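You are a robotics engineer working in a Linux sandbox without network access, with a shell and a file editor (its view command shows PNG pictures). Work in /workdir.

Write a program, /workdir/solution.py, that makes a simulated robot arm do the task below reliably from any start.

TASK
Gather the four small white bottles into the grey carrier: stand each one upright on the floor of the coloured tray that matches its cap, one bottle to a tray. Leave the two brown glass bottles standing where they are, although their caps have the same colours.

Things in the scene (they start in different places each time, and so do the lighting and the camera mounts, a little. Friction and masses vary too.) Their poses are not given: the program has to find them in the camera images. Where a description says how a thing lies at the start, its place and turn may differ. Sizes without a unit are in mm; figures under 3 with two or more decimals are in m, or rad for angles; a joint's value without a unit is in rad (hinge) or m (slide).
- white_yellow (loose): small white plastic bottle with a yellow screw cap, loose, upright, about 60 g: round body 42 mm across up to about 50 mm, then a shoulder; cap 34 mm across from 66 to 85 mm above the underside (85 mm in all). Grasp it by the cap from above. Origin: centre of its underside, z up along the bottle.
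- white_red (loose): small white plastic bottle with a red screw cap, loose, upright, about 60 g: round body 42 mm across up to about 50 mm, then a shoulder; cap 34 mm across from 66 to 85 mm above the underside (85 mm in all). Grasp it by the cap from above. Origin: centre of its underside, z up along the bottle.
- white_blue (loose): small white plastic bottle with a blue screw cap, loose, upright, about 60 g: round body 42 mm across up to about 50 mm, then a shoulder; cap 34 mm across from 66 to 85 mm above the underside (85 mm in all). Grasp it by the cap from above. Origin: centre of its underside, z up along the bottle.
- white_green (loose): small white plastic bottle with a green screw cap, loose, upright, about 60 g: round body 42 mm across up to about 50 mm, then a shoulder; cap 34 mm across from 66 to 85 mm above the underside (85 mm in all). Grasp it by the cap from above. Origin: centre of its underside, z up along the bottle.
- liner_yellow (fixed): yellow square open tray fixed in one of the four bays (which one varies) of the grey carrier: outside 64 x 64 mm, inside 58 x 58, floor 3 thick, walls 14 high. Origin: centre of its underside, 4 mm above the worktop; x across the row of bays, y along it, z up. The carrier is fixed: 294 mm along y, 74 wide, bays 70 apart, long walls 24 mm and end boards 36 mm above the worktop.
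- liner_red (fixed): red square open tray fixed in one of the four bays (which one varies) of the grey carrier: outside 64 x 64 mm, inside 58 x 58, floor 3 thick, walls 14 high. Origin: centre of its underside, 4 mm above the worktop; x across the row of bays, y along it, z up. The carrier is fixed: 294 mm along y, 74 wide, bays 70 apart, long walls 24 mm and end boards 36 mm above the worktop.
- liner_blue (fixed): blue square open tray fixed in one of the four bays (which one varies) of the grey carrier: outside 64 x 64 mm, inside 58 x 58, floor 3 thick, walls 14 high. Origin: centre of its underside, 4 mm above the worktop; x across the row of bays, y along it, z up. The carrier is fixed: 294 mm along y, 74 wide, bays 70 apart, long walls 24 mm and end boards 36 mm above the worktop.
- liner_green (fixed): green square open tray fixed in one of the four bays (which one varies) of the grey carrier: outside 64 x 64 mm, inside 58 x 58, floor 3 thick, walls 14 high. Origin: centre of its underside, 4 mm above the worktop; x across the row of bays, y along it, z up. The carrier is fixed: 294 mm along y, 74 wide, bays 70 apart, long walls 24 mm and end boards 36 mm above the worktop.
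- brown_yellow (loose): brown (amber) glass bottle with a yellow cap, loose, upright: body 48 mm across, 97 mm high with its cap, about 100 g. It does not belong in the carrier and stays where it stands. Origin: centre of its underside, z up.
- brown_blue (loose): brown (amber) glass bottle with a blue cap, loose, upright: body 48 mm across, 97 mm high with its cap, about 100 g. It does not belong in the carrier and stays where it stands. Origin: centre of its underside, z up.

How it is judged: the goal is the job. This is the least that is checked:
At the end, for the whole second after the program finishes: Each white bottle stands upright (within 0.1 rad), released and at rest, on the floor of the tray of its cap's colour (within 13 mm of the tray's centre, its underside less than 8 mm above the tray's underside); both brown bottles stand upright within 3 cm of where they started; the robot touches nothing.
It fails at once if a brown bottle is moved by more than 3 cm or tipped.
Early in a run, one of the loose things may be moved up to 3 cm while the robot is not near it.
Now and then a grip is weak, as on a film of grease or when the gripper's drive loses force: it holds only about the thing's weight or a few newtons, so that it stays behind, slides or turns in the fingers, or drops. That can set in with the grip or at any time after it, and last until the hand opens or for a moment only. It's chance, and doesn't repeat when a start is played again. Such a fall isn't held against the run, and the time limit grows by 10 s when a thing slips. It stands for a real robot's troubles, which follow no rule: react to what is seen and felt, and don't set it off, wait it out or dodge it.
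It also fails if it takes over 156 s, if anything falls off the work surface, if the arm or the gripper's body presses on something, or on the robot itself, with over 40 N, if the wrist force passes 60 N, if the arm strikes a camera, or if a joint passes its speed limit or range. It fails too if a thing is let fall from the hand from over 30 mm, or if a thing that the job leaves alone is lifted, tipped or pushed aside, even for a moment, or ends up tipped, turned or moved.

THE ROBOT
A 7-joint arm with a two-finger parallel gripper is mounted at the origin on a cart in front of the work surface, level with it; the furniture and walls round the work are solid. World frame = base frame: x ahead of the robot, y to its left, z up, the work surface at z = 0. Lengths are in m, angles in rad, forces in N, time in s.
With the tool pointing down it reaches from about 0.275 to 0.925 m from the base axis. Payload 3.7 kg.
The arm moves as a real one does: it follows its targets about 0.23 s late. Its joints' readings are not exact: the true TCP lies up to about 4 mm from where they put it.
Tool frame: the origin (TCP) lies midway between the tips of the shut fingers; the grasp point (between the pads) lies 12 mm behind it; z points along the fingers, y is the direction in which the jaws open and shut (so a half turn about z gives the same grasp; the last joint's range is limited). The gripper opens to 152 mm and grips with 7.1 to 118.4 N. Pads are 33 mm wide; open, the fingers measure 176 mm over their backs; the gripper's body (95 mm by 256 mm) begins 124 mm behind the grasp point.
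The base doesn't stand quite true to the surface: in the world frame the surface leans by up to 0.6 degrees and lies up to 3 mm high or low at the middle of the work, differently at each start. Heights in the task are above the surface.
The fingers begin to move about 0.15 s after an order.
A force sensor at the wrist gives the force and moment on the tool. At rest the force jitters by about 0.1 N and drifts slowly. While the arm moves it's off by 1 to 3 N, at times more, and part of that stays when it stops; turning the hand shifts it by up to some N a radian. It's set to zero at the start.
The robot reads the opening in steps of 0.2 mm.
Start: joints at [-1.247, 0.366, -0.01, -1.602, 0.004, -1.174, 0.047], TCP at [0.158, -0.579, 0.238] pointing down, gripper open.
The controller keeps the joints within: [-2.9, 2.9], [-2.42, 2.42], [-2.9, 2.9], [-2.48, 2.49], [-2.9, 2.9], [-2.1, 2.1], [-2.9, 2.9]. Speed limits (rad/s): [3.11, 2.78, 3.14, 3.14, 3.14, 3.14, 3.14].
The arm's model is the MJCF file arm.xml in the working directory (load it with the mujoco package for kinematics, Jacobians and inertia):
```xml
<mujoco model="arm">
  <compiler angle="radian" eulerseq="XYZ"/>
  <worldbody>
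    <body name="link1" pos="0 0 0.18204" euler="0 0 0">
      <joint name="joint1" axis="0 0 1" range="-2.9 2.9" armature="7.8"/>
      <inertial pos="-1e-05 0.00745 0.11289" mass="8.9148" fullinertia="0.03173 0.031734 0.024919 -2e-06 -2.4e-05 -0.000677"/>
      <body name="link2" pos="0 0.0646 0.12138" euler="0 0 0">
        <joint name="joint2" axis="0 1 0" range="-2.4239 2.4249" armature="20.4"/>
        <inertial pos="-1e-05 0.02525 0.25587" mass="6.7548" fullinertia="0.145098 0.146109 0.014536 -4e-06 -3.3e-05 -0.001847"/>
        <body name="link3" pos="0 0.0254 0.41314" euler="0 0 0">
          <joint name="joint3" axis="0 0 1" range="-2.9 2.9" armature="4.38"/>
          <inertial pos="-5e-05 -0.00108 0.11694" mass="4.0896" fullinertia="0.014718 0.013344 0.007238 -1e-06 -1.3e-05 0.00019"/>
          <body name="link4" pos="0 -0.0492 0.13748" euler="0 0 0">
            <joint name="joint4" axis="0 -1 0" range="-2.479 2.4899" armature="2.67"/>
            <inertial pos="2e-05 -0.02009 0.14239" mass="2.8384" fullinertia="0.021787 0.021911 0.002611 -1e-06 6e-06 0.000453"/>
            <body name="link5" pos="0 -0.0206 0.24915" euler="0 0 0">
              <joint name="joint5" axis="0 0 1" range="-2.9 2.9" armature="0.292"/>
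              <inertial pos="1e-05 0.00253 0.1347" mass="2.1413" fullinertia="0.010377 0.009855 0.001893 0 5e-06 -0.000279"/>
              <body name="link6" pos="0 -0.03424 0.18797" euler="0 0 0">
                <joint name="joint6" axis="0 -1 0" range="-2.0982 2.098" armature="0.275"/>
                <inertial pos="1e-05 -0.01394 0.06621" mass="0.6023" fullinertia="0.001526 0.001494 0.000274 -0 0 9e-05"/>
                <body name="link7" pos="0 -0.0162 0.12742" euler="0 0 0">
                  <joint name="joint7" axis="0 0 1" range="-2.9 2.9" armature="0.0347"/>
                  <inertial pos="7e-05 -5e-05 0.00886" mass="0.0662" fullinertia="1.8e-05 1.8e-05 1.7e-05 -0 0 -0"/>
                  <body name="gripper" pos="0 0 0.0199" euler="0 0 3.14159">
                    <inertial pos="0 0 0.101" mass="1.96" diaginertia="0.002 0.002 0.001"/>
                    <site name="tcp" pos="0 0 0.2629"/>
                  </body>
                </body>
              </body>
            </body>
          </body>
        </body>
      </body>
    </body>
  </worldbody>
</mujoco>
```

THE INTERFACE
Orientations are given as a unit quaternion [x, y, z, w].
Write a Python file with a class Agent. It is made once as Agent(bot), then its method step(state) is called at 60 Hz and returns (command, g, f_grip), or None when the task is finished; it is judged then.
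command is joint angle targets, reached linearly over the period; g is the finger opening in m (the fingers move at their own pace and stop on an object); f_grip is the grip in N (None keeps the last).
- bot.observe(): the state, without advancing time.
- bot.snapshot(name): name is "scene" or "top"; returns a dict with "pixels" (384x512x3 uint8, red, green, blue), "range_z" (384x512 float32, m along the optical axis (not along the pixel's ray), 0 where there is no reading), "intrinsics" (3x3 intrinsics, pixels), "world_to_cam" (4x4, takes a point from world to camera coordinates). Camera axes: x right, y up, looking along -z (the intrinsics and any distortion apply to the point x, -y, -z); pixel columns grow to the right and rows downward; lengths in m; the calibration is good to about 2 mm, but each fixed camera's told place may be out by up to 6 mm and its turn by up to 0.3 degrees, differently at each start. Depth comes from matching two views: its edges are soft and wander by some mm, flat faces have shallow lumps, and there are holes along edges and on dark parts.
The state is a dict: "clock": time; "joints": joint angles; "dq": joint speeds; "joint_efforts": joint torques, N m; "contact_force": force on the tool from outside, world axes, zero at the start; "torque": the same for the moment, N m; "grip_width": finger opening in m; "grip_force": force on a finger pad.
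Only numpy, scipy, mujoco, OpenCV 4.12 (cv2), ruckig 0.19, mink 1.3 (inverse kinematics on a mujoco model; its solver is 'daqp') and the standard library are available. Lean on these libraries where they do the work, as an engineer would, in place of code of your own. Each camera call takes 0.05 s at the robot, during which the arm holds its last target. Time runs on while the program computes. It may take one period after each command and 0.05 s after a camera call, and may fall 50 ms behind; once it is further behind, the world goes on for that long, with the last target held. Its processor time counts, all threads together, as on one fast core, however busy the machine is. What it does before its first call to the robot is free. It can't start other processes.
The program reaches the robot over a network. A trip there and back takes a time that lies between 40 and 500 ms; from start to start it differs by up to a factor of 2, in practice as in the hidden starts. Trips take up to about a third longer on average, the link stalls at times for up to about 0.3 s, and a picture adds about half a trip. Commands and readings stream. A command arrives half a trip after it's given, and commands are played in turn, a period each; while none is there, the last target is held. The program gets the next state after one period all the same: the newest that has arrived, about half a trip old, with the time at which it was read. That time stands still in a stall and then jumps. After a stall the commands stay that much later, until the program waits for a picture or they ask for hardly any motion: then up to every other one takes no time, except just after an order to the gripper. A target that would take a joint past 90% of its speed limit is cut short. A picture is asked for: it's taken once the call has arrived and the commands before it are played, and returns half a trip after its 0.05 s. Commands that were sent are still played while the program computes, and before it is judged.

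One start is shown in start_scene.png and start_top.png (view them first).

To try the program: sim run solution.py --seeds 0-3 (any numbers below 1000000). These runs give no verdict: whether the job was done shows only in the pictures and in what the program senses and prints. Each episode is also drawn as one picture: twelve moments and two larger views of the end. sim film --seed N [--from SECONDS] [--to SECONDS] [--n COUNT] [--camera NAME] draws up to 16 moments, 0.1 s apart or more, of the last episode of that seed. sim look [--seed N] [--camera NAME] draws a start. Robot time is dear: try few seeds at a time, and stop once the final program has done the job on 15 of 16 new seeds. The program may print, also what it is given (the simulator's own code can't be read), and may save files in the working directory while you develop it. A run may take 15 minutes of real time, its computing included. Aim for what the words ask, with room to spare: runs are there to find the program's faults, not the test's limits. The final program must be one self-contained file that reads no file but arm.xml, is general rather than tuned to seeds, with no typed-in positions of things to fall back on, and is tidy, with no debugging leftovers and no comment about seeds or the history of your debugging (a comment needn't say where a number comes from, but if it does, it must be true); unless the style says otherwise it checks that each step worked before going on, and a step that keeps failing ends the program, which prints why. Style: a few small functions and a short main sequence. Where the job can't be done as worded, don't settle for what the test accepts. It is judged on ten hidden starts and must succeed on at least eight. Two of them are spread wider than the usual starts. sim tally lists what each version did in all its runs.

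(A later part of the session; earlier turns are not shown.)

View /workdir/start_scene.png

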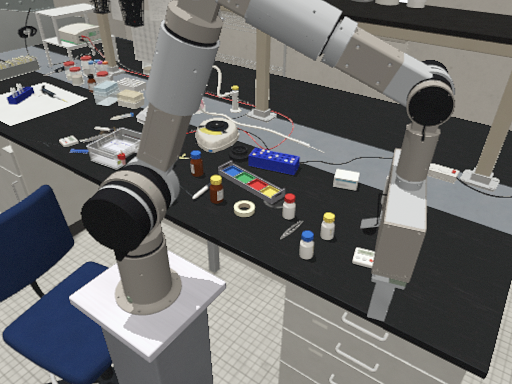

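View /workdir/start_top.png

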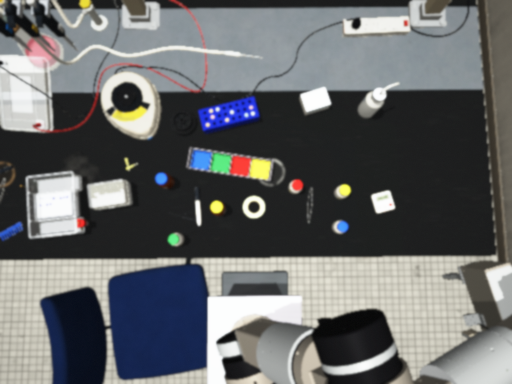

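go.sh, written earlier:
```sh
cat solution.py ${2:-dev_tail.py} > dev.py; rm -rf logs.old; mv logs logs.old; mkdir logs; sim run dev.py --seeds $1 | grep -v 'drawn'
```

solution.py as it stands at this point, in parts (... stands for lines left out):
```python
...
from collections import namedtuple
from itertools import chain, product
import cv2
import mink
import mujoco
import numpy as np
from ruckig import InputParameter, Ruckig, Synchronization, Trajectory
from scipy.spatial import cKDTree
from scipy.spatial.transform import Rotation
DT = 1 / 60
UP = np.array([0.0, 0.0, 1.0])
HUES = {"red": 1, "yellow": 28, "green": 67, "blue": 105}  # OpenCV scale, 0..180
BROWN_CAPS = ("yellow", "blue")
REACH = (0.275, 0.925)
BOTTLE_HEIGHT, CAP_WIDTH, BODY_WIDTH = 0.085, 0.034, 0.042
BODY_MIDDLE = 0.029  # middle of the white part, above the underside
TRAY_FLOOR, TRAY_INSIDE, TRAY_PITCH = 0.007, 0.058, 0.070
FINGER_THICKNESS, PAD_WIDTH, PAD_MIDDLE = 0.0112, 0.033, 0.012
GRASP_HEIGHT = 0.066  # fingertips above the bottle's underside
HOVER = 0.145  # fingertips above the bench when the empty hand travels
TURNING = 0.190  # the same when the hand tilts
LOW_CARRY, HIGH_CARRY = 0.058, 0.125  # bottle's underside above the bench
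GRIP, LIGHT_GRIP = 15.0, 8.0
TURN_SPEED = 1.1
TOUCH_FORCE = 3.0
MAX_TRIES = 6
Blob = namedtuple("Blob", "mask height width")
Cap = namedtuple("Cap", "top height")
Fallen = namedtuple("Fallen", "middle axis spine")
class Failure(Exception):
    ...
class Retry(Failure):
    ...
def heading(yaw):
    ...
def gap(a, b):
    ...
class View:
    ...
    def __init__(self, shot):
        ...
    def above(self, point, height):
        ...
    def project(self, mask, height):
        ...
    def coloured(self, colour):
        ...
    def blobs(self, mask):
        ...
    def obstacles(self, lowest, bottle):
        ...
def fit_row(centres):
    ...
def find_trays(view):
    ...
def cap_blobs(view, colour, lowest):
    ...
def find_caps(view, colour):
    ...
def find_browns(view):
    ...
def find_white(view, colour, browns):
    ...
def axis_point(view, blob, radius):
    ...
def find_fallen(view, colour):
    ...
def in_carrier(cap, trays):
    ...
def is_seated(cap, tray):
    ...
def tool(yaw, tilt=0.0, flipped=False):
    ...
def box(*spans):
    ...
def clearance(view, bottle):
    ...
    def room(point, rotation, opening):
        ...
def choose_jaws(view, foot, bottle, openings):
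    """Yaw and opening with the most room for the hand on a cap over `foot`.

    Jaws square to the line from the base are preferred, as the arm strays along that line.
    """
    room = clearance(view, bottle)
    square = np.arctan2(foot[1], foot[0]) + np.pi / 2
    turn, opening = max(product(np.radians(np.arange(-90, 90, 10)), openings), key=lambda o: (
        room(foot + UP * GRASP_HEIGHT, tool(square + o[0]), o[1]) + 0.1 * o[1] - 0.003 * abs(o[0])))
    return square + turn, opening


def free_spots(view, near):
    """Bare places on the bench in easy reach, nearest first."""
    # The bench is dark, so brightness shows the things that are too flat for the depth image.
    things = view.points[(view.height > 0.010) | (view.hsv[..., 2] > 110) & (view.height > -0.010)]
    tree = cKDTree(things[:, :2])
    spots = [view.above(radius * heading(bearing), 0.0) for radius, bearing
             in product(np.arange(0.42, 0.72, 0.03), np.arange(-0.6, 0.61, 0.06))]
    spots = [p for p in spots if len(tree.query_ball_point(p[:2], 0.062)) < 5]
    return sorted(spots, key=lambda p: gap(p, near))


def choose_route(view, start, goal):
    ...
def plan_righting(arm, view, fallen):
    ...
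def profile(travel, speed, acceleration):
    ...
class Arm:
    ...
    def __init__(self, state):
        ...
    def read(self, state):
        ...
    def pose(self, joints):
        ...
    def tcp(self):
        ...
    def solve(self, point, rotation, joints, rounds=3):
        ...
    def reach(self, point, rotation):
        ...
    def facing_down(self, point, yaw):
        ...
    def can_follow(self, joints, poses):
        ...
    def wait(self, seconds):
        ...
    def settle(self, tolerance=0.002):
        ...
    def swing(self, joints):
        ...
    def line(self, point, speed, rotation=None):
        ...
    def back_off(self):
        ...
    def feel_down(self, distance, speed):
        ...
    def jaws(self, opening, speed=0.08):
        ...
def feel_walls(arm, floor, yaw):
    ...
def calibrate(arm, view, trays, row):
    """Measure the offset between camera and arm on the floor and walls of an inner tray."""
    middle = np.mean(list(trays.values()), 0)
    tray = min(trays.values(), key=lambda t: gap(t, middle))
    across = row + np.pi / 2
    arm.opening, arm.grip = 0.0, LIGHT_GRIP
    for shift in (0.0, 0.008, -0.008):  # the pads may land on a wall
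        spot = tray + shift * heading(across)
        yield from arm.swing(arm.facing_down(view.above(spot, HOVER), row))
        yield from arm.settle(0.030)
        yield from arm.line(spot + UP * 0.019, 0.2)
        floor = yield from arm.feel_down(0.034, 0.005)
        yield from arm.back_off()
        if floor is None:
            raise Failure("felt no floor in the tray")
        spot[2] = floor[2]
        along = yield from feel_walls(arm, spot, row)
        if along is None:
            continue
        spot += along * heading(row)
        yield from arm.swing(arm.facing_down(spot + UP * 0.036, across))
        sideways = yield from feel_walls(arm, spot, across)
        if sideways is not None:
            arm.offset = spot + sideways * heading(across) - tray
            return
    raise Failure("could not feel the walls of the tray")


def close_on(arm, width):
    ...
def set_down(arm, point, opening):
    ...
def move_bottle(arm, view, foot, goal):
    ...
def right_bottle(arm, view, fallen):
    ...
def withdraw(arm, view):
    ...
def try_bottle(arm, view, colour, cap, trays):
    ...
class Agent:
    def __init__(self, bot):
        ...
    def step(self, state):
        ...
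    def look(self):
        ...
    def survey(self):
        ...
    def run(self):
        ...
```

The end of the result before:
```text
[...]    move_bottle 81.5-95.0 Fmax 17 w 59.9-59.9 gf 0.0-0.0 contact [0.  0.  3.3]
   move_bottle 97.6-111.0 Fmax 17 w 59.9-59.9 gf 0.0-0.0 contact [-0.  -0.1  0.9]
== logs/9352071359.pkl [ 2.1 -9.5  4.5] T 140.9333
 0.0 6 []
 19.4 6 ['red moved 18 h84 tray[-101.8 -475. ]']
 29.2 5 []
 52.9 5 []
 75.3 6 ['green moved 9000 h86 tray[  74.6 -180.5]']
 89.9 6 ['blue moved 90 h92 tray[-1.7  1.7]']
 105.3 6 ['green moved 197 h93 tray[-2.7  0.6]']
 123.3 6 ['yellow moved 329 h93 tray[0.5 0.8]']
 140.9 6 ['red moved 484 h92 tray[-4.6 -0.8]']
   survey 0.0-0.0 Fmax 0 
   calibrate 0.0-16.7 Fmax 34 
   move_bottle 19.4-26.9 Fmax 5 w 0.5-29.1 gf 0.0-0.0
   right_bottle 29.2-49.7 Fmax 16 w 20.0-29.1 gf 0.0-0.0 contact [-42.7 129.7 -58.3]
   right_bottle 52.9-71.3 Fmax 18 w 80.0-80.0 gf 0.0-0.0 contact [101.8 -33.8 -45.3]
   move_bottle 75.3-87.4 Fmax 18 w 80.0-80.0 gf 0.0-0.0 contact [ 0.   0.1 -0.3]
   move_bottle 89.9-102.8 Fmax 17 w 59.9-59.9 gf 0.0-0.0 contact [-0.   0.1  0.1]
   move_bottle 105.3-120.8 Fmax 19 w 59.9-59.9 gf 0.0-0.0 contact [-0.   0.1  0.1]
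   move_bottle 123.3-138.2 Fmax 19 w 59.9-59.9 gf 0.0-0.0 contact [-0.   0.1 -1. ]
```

```bash
cd /workdir; python - <<'E'
import pickle,cv2,numpy as np,solution as S
sh=[r for _,n,r in pickle.load(open('logs/9044371941.pkl','rb'))[1] if n=='top']
cv2.imwrite('a.png',np.hstack([cv2.resize(sh[i]['pixels'][95:255,130:380,::-1],None,fx=3,fy=3,interpolation=cv2.INTER_CUBIC) for i in (1,3)]))
E
```

View /workdir/a.png

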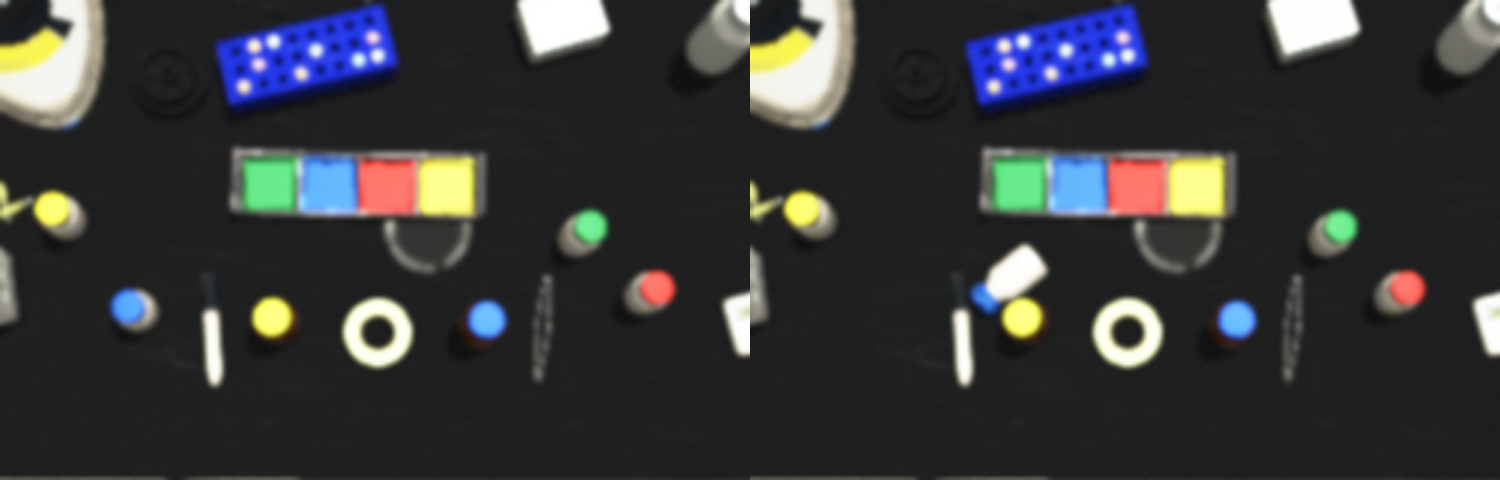

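```bash
cd /workdir; python - <<'E'
s=open('solution.py').read()
def rep(a,b):
    global s
    assert s.count(a)==1,a
    s=s.replace(a,b)
rep('''    turn, opening = max(product(np.radians(np.arange(-90, 90, 10)), openings), key=lambda o: (
        room(foot + UP * GRASP_HEIGHT, tool(square + o[0]), o[1]) + 0.1 * o[1] - 0.003 * abs(o[0])))
''','''
    def merit(option):
        turn, opening = option
        free = room(foot + UP * GRASP_HEIGHT, tool(square + turn), opening)
        return free + 0.1 * opening - 0.003 * abs(turn)

    turn, opening = max(product(np.radians(np.arange(-90, 90, 10)), openings), key=merit)
''')
rep("spot + UP * 0.019","spot + UP * 0.021");rep("feel_down(0.034, 0.005)","feel_down(0.036, 0.005)")
rep("(view.height > 0.010) | (view.hsv[..., 2] > 110) & (view.height > -0.010)]","(view.height > 0.010) | ((view.hsv[..., 2] > 110) & (view.height > -0.010))]")
rep('''    tree = cKDTree(things[:, :2])
''','''    tree = cKDTree(things[:, :2])
''')
open('solution.py','w').write(s)
E
sed -n '332,660p' solution.py; sim run solution.py --seeds 1000-1007
```

```text

class Arm:
    """The current targets, and moves as generators that yield once per period."""

    def __init__(self, state):
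        model = mujoco.MjModel.from_xml_path("arm.xml")
        self.config = mink.Configuration(model)
        self.tool_task = mink.FrameTask("tcp", "site", 1.0, 1.0)
        self.posture_task = mink.PostureTask(model, [0, 0, 0.02, 0, 0.002, 0, 0])
        self.posture_task.set_target(np.zeros(7))
        self.limits = abs(model.jnt_range).min(1)
        self.state, self.stale = state, 0
        self.home = self.joints = np.array(state["joints"])
        self.opening, self.grip = state["grip_width"], GRIP
        self.offset = np.zeros(3)
        self.held = 0.0  # width of what should be in the fingers

    def read(self, state):
        self.stale = self.stale + 1 if state["clock"] == self.state["clock"] else 0
        self.state = state

    def pose(self, joints):
        self.config.update(joints)
        tool = self.config.get_transform_frame_to_world("tcp", "site").as_matrix()
        return tool[:3, 3] - self.offset, Rotation.from_matrix(tool[:3, :3])

    def tcp(self):
        return self.pose(self.state["joints"])[0]

    def solve(self, point, rotation, joints, rounds=3):
        self.config.update(joints)
        self.tool_task.set_target(mink.SE3.from_rotation_and_translation(
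            mink.SO3.from_matrix(rotation.as_matrix()), point + self.offset))
        for _ in range(rounds):
            step = mink.solve_ik(self.config, [self.tool_task, self.posture_task], 1.0, "daqp", 1e-6)
            self.config.integrate_inplace(step / max(1.0, abs(step).max() / 0.4), 1.0)
        return self.config.q.copy()

    def reach(self, point, rotation):
        """Joints for a pose, in the posture the arm starts in."""
        return self.solve(point, rotation, np.r_[np.arctan2(point[1], point[0]), self.home[1:]], 25)

    def facing_down(self, point, yaw):
        """Joints for the tool pointing down, by the half turn nearer the last joint's middle."""
        joints = min((self.reach(point, tool(yaw, 0, flipped)) for flipped in (0, 1)),
                     key=lambda q: abs(q[6]))
        if np.linalg.norm(self.pose(joints)[0] - point) > 0.002:
            raise Retry("it is out of reach")
        return joints

    def can_follow(self, joints, poses):
        """Whether straight moves through the poses keep clear of joint limits and sudden turns."""
        for point, rotation in poses:
            start, turned = self.pose(joints)
            turn = (rotation * turned.inv()).as_rotvec()
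            for share in np.linspace(0, 1, 16)[1:]:
                target, before = start + share * (point - start), joints
                joints = self.solve(target, Rotation.from_rotvec(share * turn) * turned, joints)
                if (np.linalg.norm(self.pose(joints)[0] - target) > 0.002
                        or (abs(joints) > self.limits - 0.06).any()
                        or abs(joints - before).max() > 0.1 + 0.12 * np.linalg.norm(turn)):
                    return False
        return True

    def wait(self, seconds):
        for _ in range(round(seconds / DT)):
            yield

    def settle(self, tolerance=0.002):
        """Wait for the arm to catch up with its target."""
        for _ in range(round(2.0 / DT)):
            yield
            error = np.linalg.norm(self.tcp() - self.pose(self.joints)[0])
            if error < tolerance and abs(self.state["joints"] - self.joints).max() < 0.02:
                return

    def swing(self, joints):
        start = self.joints
        for moved in profile(joints - start, [1.3] * 6 + [2.0], [2.5] * 6 + [4.0]):
            self.joints = start + moved
            yield

    def line(self, point, speed, rotation=None):
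        """Straight move of the TCP, broken off if what is held is lost."""
        start, turned = self.pose(self.joints)
        turn = np.zeros(3) if rotation is None else (rotation * turned.inv()).as_rotvec()
        span = max(np.linalg.norm(point - start), np.linalg.norm(turn) * speed / TURN_SPEED, 1e-6)
        for moved in profile([span], [speed], [0.7]):
            share = moved[0] / span
            self.joints = self.solve(start + share * (point - start),
                                     Rotation.from_rotvec(share * turn) * turned, self.joints)
            yield
            if self.state["grip_width"] < self.held - 0.008:
                self.held = 0.0
                raise Retry("it slipped from the fingers")

    def back_off(self):
        """Lift well out of contact: joint friction swallows a move of a few millimetres."""
        yield from self.line(self.pose(self.joints)[0] + UP * 0.030, 0.2)
        yield from self.settle(0.006)

    def feel_down(self, distance, speed):
        """Lower slowly, pausing while the link stalls. Returns the TCP at contact, or None."""
        yield from self.settle()
        unloaded = self.state["contact_force"][2]
        for _ in chain(self.line(self.pose(self.joints)[0] - UP * distance, speed), self.wait(0.5)):
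            yield
            while self.stale > 3:
                yield
            if self.state["contact_force"][2] - unloaded > TOUCH_FORCE:
                self.joints = np.array(self.state["joints"])  # stop pressing
                return self.tcp()
        return None

    def jaws(self, opening, speed=0.08):
        """Move the fingers gently and wait for them. Returns the width at which they stopped."""
        start, self.held = self.state["grip_width"], 0.0
        for self.opening in np.linspace(start, opening, 2 + int(abs(opening - start) / speed / DT)):
            yield
        widths = {}
        for tick in range(round(2.0 / DT)):
            yield
            width = widths[self.state["clock"]] = self.state["grip_width"]
            blocked = self.state["grip_force"] > 3 and np.ptp(list(widths.values())[-8:]) < 0.0005
            if abs(width - opening) < 0.002 or (blocked and len(widths) >= 8):
                break
        return width


# ---------------------------------------------------------------- the job

def feel_walls(arm, floor, yaw):
    """Open the fingers in a tray: its middle's distance from `floor` along the jaws, or None."""
    yield from arm.line(floor + UP * 0.006, 0.06)
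    yield from arm.settle()
    before = arm.state
    width = yield from arm.jaws(0.044, speed=0.045)
    side = -np.sign((arm.state["contact_force"] - before["contact_force"]) @ heading(yaw))
    middle = (arm.tcp() - floor) @ heading(yaw) + side * ((width - TRAY_INSIDE) / 2 + FINGER_THICKNESS)
    arm.opening = 0.0
    yield from arm.wait(0.2)
    yield from arm.back_off()
    was_free, met_wall = before["grip_force"] < 1.0, width < 0.040
    return middle if was_free and met_wall else None


def calibrate(arm, view, trays, row):
    """Measure the offset between camera and arm on the floor and walls of an inner tray."""
    middle = np.mean(list(trays.values()), 0)
    tray = min(trays.values(), key=lambda t: gap(t, middle))
    across = row + np.pi / 2
    arm.opening, arm.grip = 0.0, LIGHT_GRIP
    for shift in (0.0, 0.008, -0.008):  # the pads may land on a wall
        spot = tray + shift * heading(across)
        yield from arm.swing(arm.facing_down(view.above(spot, HOVER), row))
        yield from arm.settle(0.030)
        yield from arm.line(spot + UP * 0.021, 0.2)
        floor = yield from arm.feel_down(0.036, 0.005)
        yield from arm.back_off()
        if floor is None:
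            raise Failure("felt no floor in the tray")
        spot[2] = floor[2]
        along = yield from feel_walls(arm, spot, row)
        if along is None:
            continue
        spot += along * heading(row)
        yield from arm.swing(arm.facing_down(spot + UP * 0.036, across))
        sideways = yield from feel_walls(arm, spot, across)
        if sideways is not None:
            arm.offset = spot + sideways * heading(across) - tray
            return
    raise Failure("could not feel the walls of the tray")


def close_on(arm, width):
    """Close the fingers, and check that they hold something of this width."""
    arm.grip = GRIP
    held = yield from arm.jaws(width - 0.014)
    if abs(held - width) > 0.003:
        yield from arm.jaws(width + 0.026)
        raise Retry(f"the fingers closed to {held * 1000:.0f} mm")
    arm.held = held


def set_down(arm, point, opening):
    """Lower the bottle, which should stand when the TCP is at `point`, by feel, and let go."""
    yield from arm.settle(0.005)
    yield from arm.line(point + UP * 0.024, 0.1)
    arm.grip = LIGHT_GRIP  # the pads then slide before the arm can press hard
    contact = yield from arm.feel_down(0.031, 0.011)
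    yield from arm.jaws(opening)
    if contact is None:
        raise Retry("felt nothing firm under it")


def move_bottle(arm, view, foot, goal):
    """Take the bottle that stands at `foot` by its cap and stand it at `goal`."""
    yaw, arm.opening = choose_jaws(view, foot, foot, (0.100, 0.080, 0.060))
    end_yaw, end_opening = choose_jaws(view, goal, foot, (0.060, 0.052))
    route = [p + UP * GRASP_HEIGHT for p in choose_route(view, foot, goal)]
    end_rotation = arm.pose(arm.facing_down(route[-1], end_yaw))[1]
    yield from arm.swing(arm.facing_down(view.above(foot, HOVER), yaw))
    yield from arm.settle(0.010)
    yield from arm.line(foot + UP * GRASP_HEIGHT, 0.12)
    yield from arm.settle()
    yield from close_on(arm, CAP_WIDTH)
    yield from arm.line(route[0], 0.2)
    for point in route[1:]:
        yield from arm.line(point, 0.2, end_rotation)
    yield from set_down(arm, goal + UP * GRASP_HEIGHT, end_opening)


def right_bottle(arm, view, fallen):
    """Take a fallen bottle by its body and put it down on a bare part of the bench."""
    start, arm.opening, (over, take, onward, put) = plan_righting(arm, view, fallen)
    yield from arm.swing(start)
    yield from arm.line(over[0], 0.2, over[1])
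    around = view.obstacles(0.0, fallen.spine)
    around = around[gap(around, fallen.middle) < 0.065, 2]
    margin = np.clip(around.max(initial=0.0) - fallen.middle[2] + 0.020, 0.008, 0.030)
    yield from arm.line(take[0] + UP * margin, 0.2)
    contact = yield from arm.feel_down(margin, 0.005)
    if contact is not None:
        yield from arm.back_off()
        yield from arm.line(contact + UP * 0.003, 0.05)
    yield from arm.settle()
    yield from close_on(arm, BODY_WIDTH)
    yield from arm.line(over[0], 0.2)
    yield from arm.line(onward[0], 0.2, onward[1])
    yield from set_down(arm, put[0], 0.080)


def withdraw(arm, view):
    """Raise the hand clear of the bottles and point it down."""
    tip, rotation = arm.pose(arm.joints)
    tilted = rotation.apply(UP)[2] > -np.cos(0.05)
    tip = np.maximum(tip, view.above(tip, TURNING if tilted else HOVER))
    yield from arm.line(tip, 0.2)
    if tilted:
        yield from arm.line(tip, 0.2, Rotation.align_vectors([-UP], [rotation.apply(UP)])[0] * rotation)


def try_bottle(arm, view, colour, cap, trays):
    """Do the next thing that this bottle needs."""
    if cap is None:
        fallen = find_fallen(view, colour)
        if fallen is None:
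            raise Retry("it is not in sight")
        print(f"The {colour} bottle has fallen over.")
        yield from right_bottle(arm, view, fallen)
        return
    foot, goal = view.above(cap.top, 0.0), trays[colour]
    if in_carrier(cap, trays):
        foot = view.above(foot, max(cap.height - BOTTLE_HEIGHT, TRAY_FLOOR))
    if gap(foot, goal) < TRAY_PITCH / 2:  # it may lean on a wall; on the bench it comes upright
        goal = next(iter(free_spots(view, foot)), goal)
    yield from move_bottle(arm, view, foot, goal)


class Agent:
    def __init__(self, bot):
        self.bot = bot
        self.arm = Arm(bot.observe())
        self.job = self.run()

    def step(self, state):
        self.arm.read(state)
        try:
            next(self.job)
        except StopIteration:
            return None
        except Failure as reason:
            print(f"Giving up: {reason}.")
            return None
        return self.arm.joints, float(self.arm.opening), self.arm.grip

    def look(self):
        """Take the arm out of the top camera's way and take a picture."""
        yield from self.arm.swing(self.arm.home)
        yield from self.arm.wait(0.1)
        return View(self.bot.snapshot("top"))

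    def survey(self):
        """Find the trays and the brown bottles, with a fresh picture if one fails."""
        for tries_left in (2, 1, 0):
            view = yield from self.look()
            try:
                return view, *find_trays(view), find_browns(view)
            except Failure:
                if not tries_left:
                    raise

    def run(self):
        arm = self.arm
        view, trays, row, browns = yield from self.survey()
        yield from calibrate(arm, view, trays, row)
        yield from withdraw(arm, view)
        tries = dict.fromkeys(HUES, 0)
        while True:
            view = yield from self.look()
            caps = {colour: find_white(view, colour, browns) for colour in HUES}
            todo = [c for c in HUES if caps[c] is None or not is_seated(caps[c], trays[c])]
            if not todo:
                print("All four white bottles stand in their trays.")
                return
            # Strays go first, as they may be in the way; then the nearest.
            strays = [c for c in todo if caps[c] is None or in_carrier(caps[c], trays)]
            colour = strays[0] if strays else min(todo, key=lambda c: gap(caps[c].top, trays[c]))
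            tries[colour] += 1
            if tries[colour] > MAX_TRIES:
                raise Failure(f"the {colour} bottle is not in its tray after {MAX_TRIES} tries")
            try:
                yield from try_bottle(arm, view, colour, caps[colour], trays)
            except Retry as reason:
                print(f"The {colour} bottle: {reason}.")
            yield from withdraw(arm, view)
seed 1000: ran (81.37 s, 0.46 s of it while the program computed)
  peaks (forces smoothed over 0.04 s; joint_speed as a share of its limit): {'wrist_N': 21.48, 'joint_speed': 0.6}
  printed:
    All four white bottles stand in their trays.
seed 1001: ran (83.01 s, 0.55 s of it while the program computed)
  peaks (forces smoothed over 0.04 s; joint_speed as a share of its limit): {'wrist_N': 32.43, 'joint_speed': 0.62}
  printed:
    All four white bottles stand in their trays.
seed 1002: ran (85.9 s, 0.54 s of it while the program computed)
  peaks (forces smoothed over 0.04 s; joint_speed as a share of its limit): {'wrist_N': 20.0, 'joint_speed': 0.6}
  printed:
    All four white bottles stand in their trays.
seed 1003: ran (82.88 s, 0.6 s of it while the program computed)
  peaks (forces smoothed over 0.04 s; joint_speed as a share of its limit): {'wrist_N': 17.41, 'joint_speed': 0.61}
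  printed:
    All four white bottles stand in their trays.
seed 1004: ran (83.27 s, 0.51 s of it while the program computed)
  peaks (forces smoothed over 0.04 s; joint_speed as a share of its limit): {'wrist_N': 22.34, 'joint_speed': 0.61}
  printed:
    The green bottle: felt nothing firm under it.
    All four white bottles stand in their trays.
seed 1005: ran (86.58 s, 0.55 s of it while the program computed)
  peaks (forces smoothed over 0.04 s; joint_speed as a share of its limit): {'wrist_N': 21.31, 'joint_speed': 0.62}
  printed:
    All four white bottles stand in their trays.
seed 1006: ran (83.67 s, 0.55 s of it while the program computed)
  peaks (forces smoothed over 0.04 s; joint_speed as a share of its limit): {'wrist_N': 18.6, 'joint_speed': 0.62}
  printed:
    The green bottle: felt nothing firm under it.
    All four white bottles stand in their trays.
seed 1007: ran (80.22 s, 0.47 s of it while the program computed)
  peaks (forces smoothed over 0.04 s; joint_speed as a share of its limit): {'wrist_N': 17.96, 'joint_speed': 0.61}
  printed:
    All four white bottles stand in their trays.
seed 1000 drawn, picture: /workdir/pics/film_46_1000.png
seed 1001 drawn, picture: /workdir/pics/film_46_1001.png
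seed 1002 drawn, picture: /workdir/pics/film_46_1002.png
seed 1003 drawn, picture: /workdir/pics/film_46_1003.png
seed 1004 drawn, picture: /workdir/pics/film_46_1004.png
seed 1005 drawn, picture: /workdir/pics/film_46_1005.png
seed 1006 drawn, picture: /workdir/pics/film_46_1006.png
seed 1007 drawn, picture: /workdir/pics/film_46_1007.png
8 run
```

```bash
cd /workdir; sim run solution.py --seeds 1008-1015 | grep -v drawn; python - <<'E'
import cv2,glob,numpy as np
for n,S in (('a',range(1000,1008)),('b',range(1008,1016))):
    I=[]
    for s in S:
        im=cv2.imread(glob.glob(f'pics/film_*_{s}.png')[0]);t=cv2.resize(np.hstack([im[820:980,140:470],im[820:980,790:1060]]),None,fx=1.6,fy=1.6,interpolation=cv2.INTER_CUBIC)
        t=np.clip(t*1.35,0,255).astype('u1');cv2.putText(t,str(s),(5,20),0,.7,(255,255,255),2);I.append(t)
    cv2.imwrite(n+'.png',np.vstack([np.hstack(I[i:i+2]) for i in range(0,8,2)]))
E
sim tally | tail -25
```

View /workdir/a.png

View /workdir/b.png

```text
seed 1008: ran (85.5 s, 0.5 s of it while the program computed)
  peaks (forces smoothed over 0.04 s; joint_speed as a share of its limit): {'wrist_N': 22.88, 'joint_speed': 0.61}
  printed:
    All four white bottles stand in their trays.
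seed 1009: ran (95.75 s, 0.64 s of it while the program computed)
  peaks (forces smoothed over 0.04 s; joint_speed as a share of its limit): {'wrist_N': 21.29, 'joint_speed': 0.62}
  printed:
    The green bottle: it slipped from the fingers.
    All four white bottles stand in their trays.
seed 1010: ran (83.97 s, 0.54 s of it while the program computed)
  peaks (forces smoothed over 0.04 s; joint_speed as a share of its limit): {'wrist_N': 21.83, 'joint_speed': 0.6}
  printed:
    The green bottle: felt nothing firm under it.
    All four white bottles stand in their trays.
seed 1011: ran (82.24 s, 0.45 s of it while the program computed)
  peaks (forces smoothed over 0.04 s; joint_speed as a share of its limit): {'wrist_N': 32.5, 'joint_speed': 0.61}
  printed:
    The yellow bottle: felt nothing firm under it.
    All four white bottles stand in their trays.
seed 1012: ran (84.14 s, 0.51 s of it while the program computed)
  peaks (forces smoothed over 0.04 s; joint_speed as a share of its limit): {'wrist_N': 21.18, 'joint_speed': 0.61}
  printed:
    The yellow bottle: felt nothing firm under it.
    All four white bottles stand in their trays.
seed 1013: ran (91.87 s, 0.47 s of it while the program computed)
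  peaks (forces smoothed over 0.04 s; joint_speed as a share of its limit): {'wrist_N': 34.89, 'joint_speed': 0.61}
  printed:
    The blue bottle: felt nothing firm under it.
    The green bottle: felt nothing firm under it.
    All four white bottles stand in their trays.
seed 1014: ran (86.98 s, 0.51 s of it while the program computed)
  peaks (forces smoothed over 0.04 s; joint_speed as a share of its limit): {'wrist_N': 28.81, 'joint_speed': 0.62}
  printed:
    The red bottle: felt nothing firm under it.
    All four white bottles stand in their trays.
seed 1015: ran (83.13 s, 0.47 s of it while the program computed)
  peaks (forces smoothed over 0.04 s; joint_speed as a share of its limit): {'wrist_N': 31.8, 'joint_speed': 0.61}
  printed:
    All four white bottles stand in their trays.
8 run
version 1, grab.py: 8 runs, on seeds 0-7; peak wrist force 0 N, highest fall 0 mm, largest shift of a thing to be left alone 0 mm
version 2, e1.py: 1 runs, on seeds 0; peak wrist force 39 N, highest fall 0 mm, largest shift of a thing to be left alone 0 mm
version 3, e2.py: 2 runs, on seeds 1-2; peak wrist force 37 N, highest fall 0 mm, largest shift of a thing to be left alone 0 mm
version 4, dev.py: 4 runs, on seeds 0-3; peak wrist force 38 N, highest fall 0 mm, largest shift of a thing to be left alone 0 mm
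version 5, dev.py: 4 runs, on seeds 10-13; peak wrist force 14 N, highest fall 99 mm, largest shift of a thing to be left alone 0 mm
version 6, t.py: 3 runs, on seeds 0-2; peak wrist force 0 N, highest fall 0 mm, largest shift of a thing to be left alone 0 mm
version 7, dev.py: 4 runs, on seeds 20-23; peak wrist force 42 N, highest fall 40 mm, largest shift of a thing to be left alone 0 mm
version 8, dev.py: 4 runs, on seeds 23-26; peak wrist force 55 N, highest fall 46 mm, largest shift of a thing to be left alone 0 mm
version 9, dev.py: 4 runs, on seeds 23,27-29; peak wrist force 32 N, highest fall 31 mm, largest shift of a thing to be left alone 0 mm
version 10, dev.py: 4 runs, on seeds 27-28,30-31; peak wrist force 35 N, highest fall 38 mm, largest shift of a thing to be left alone 0 mm
version 11, solution.py as it stands: 16 runs, on seeds 1000-1015; peak wrist force 35 N, highest fall 0 mm, largest shift of a thing to be left alone 0 mm
```

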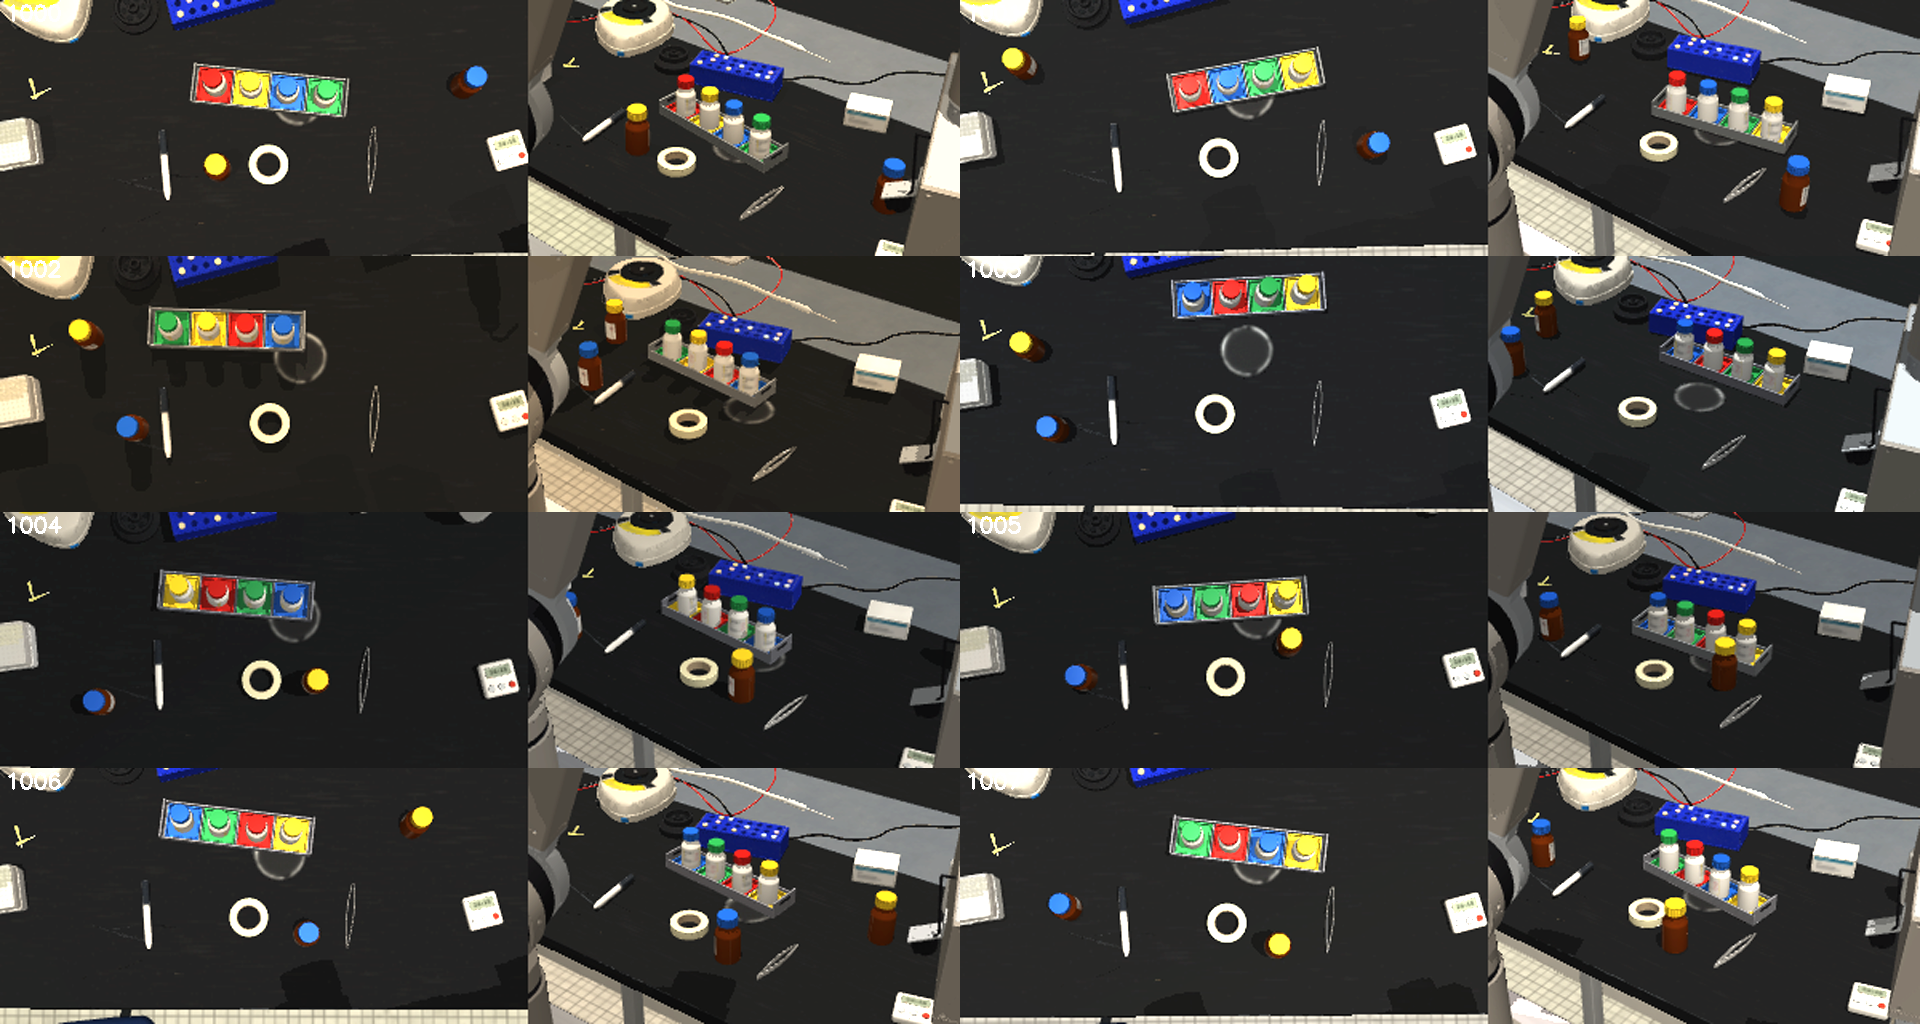

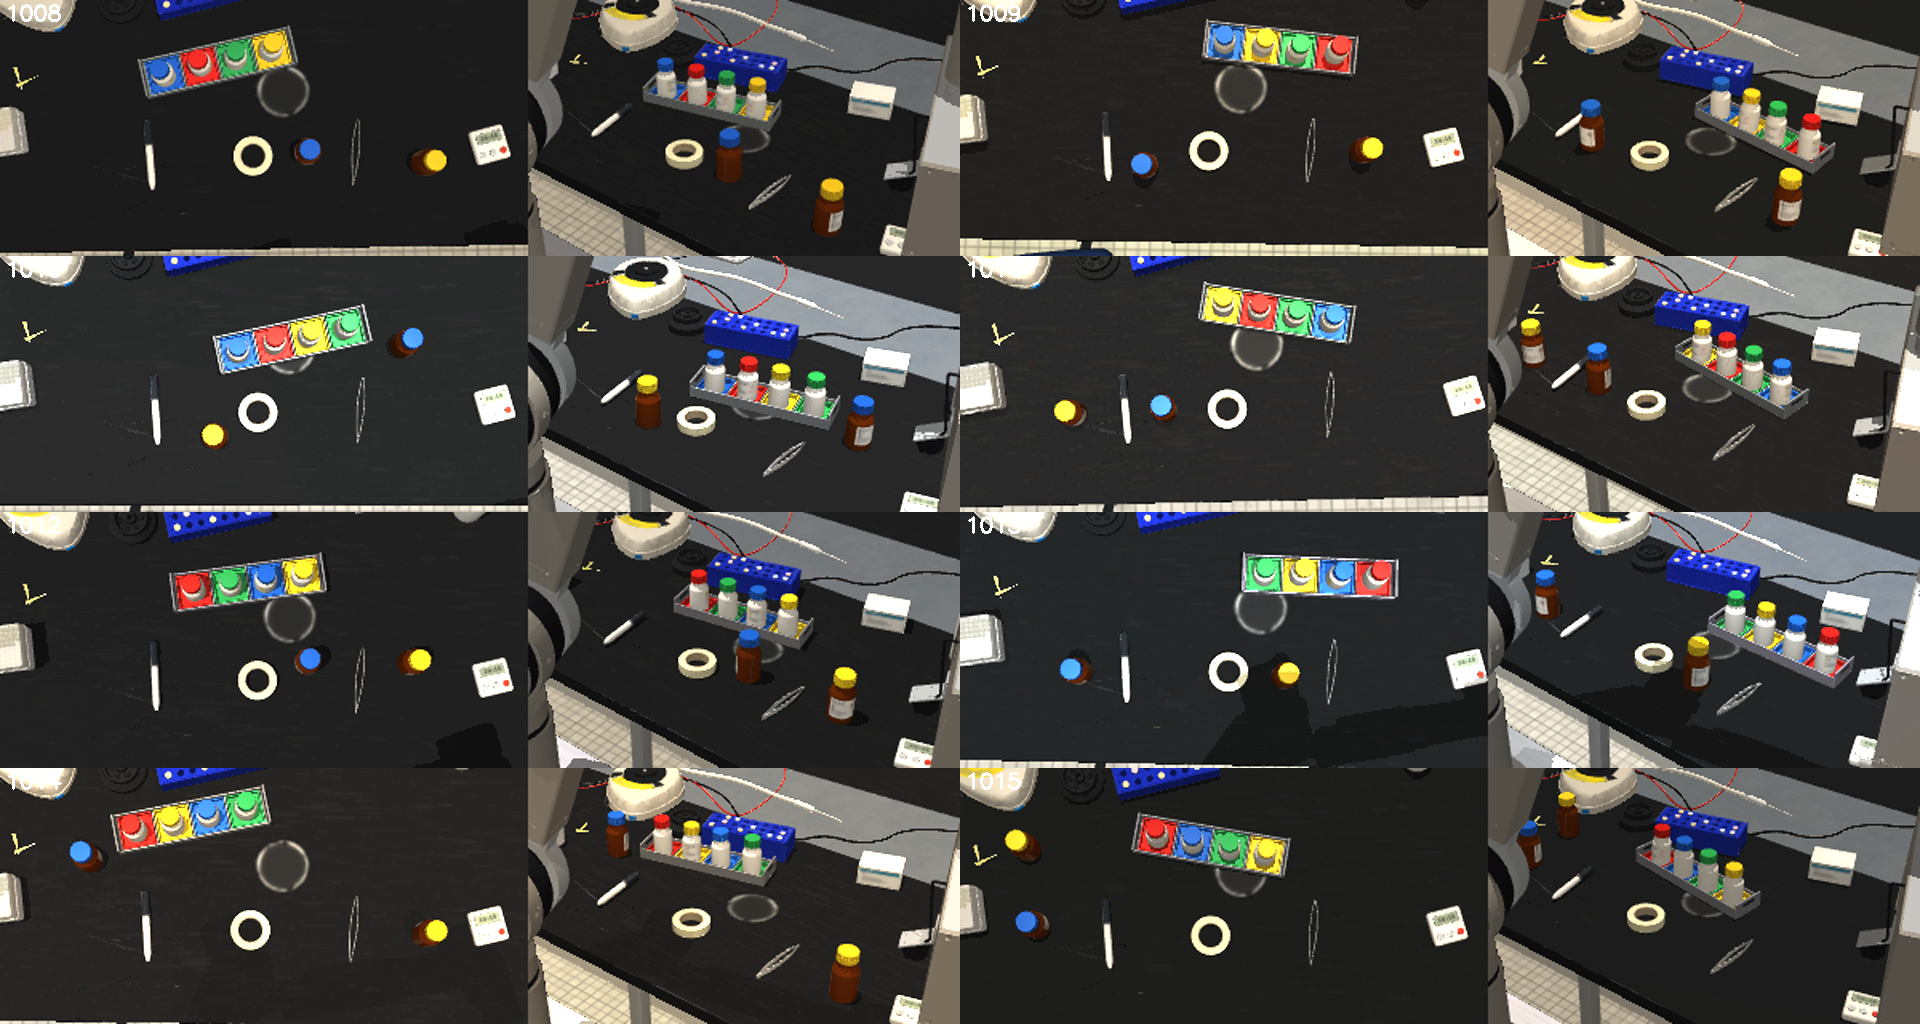

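```bash
cd /workdir; rm -rf data logs logs.old drops keep __pycache__ s23.pkl log.pkl a.png b.png c.png go.sh; find . -maxdepth 1 -name '*.py' ! -name solution.py -delete; ls; sim tally | tail -1
```

```text
arm.xml
pics
solution.py
start_scene.png
start_top.png
version 11, solution.py as it stands: 16 runs, on seeds 1000-1015; peak wrist force 35 N, highest fall 0 mm, largest shift of a thing to be left alone 0 mm
```

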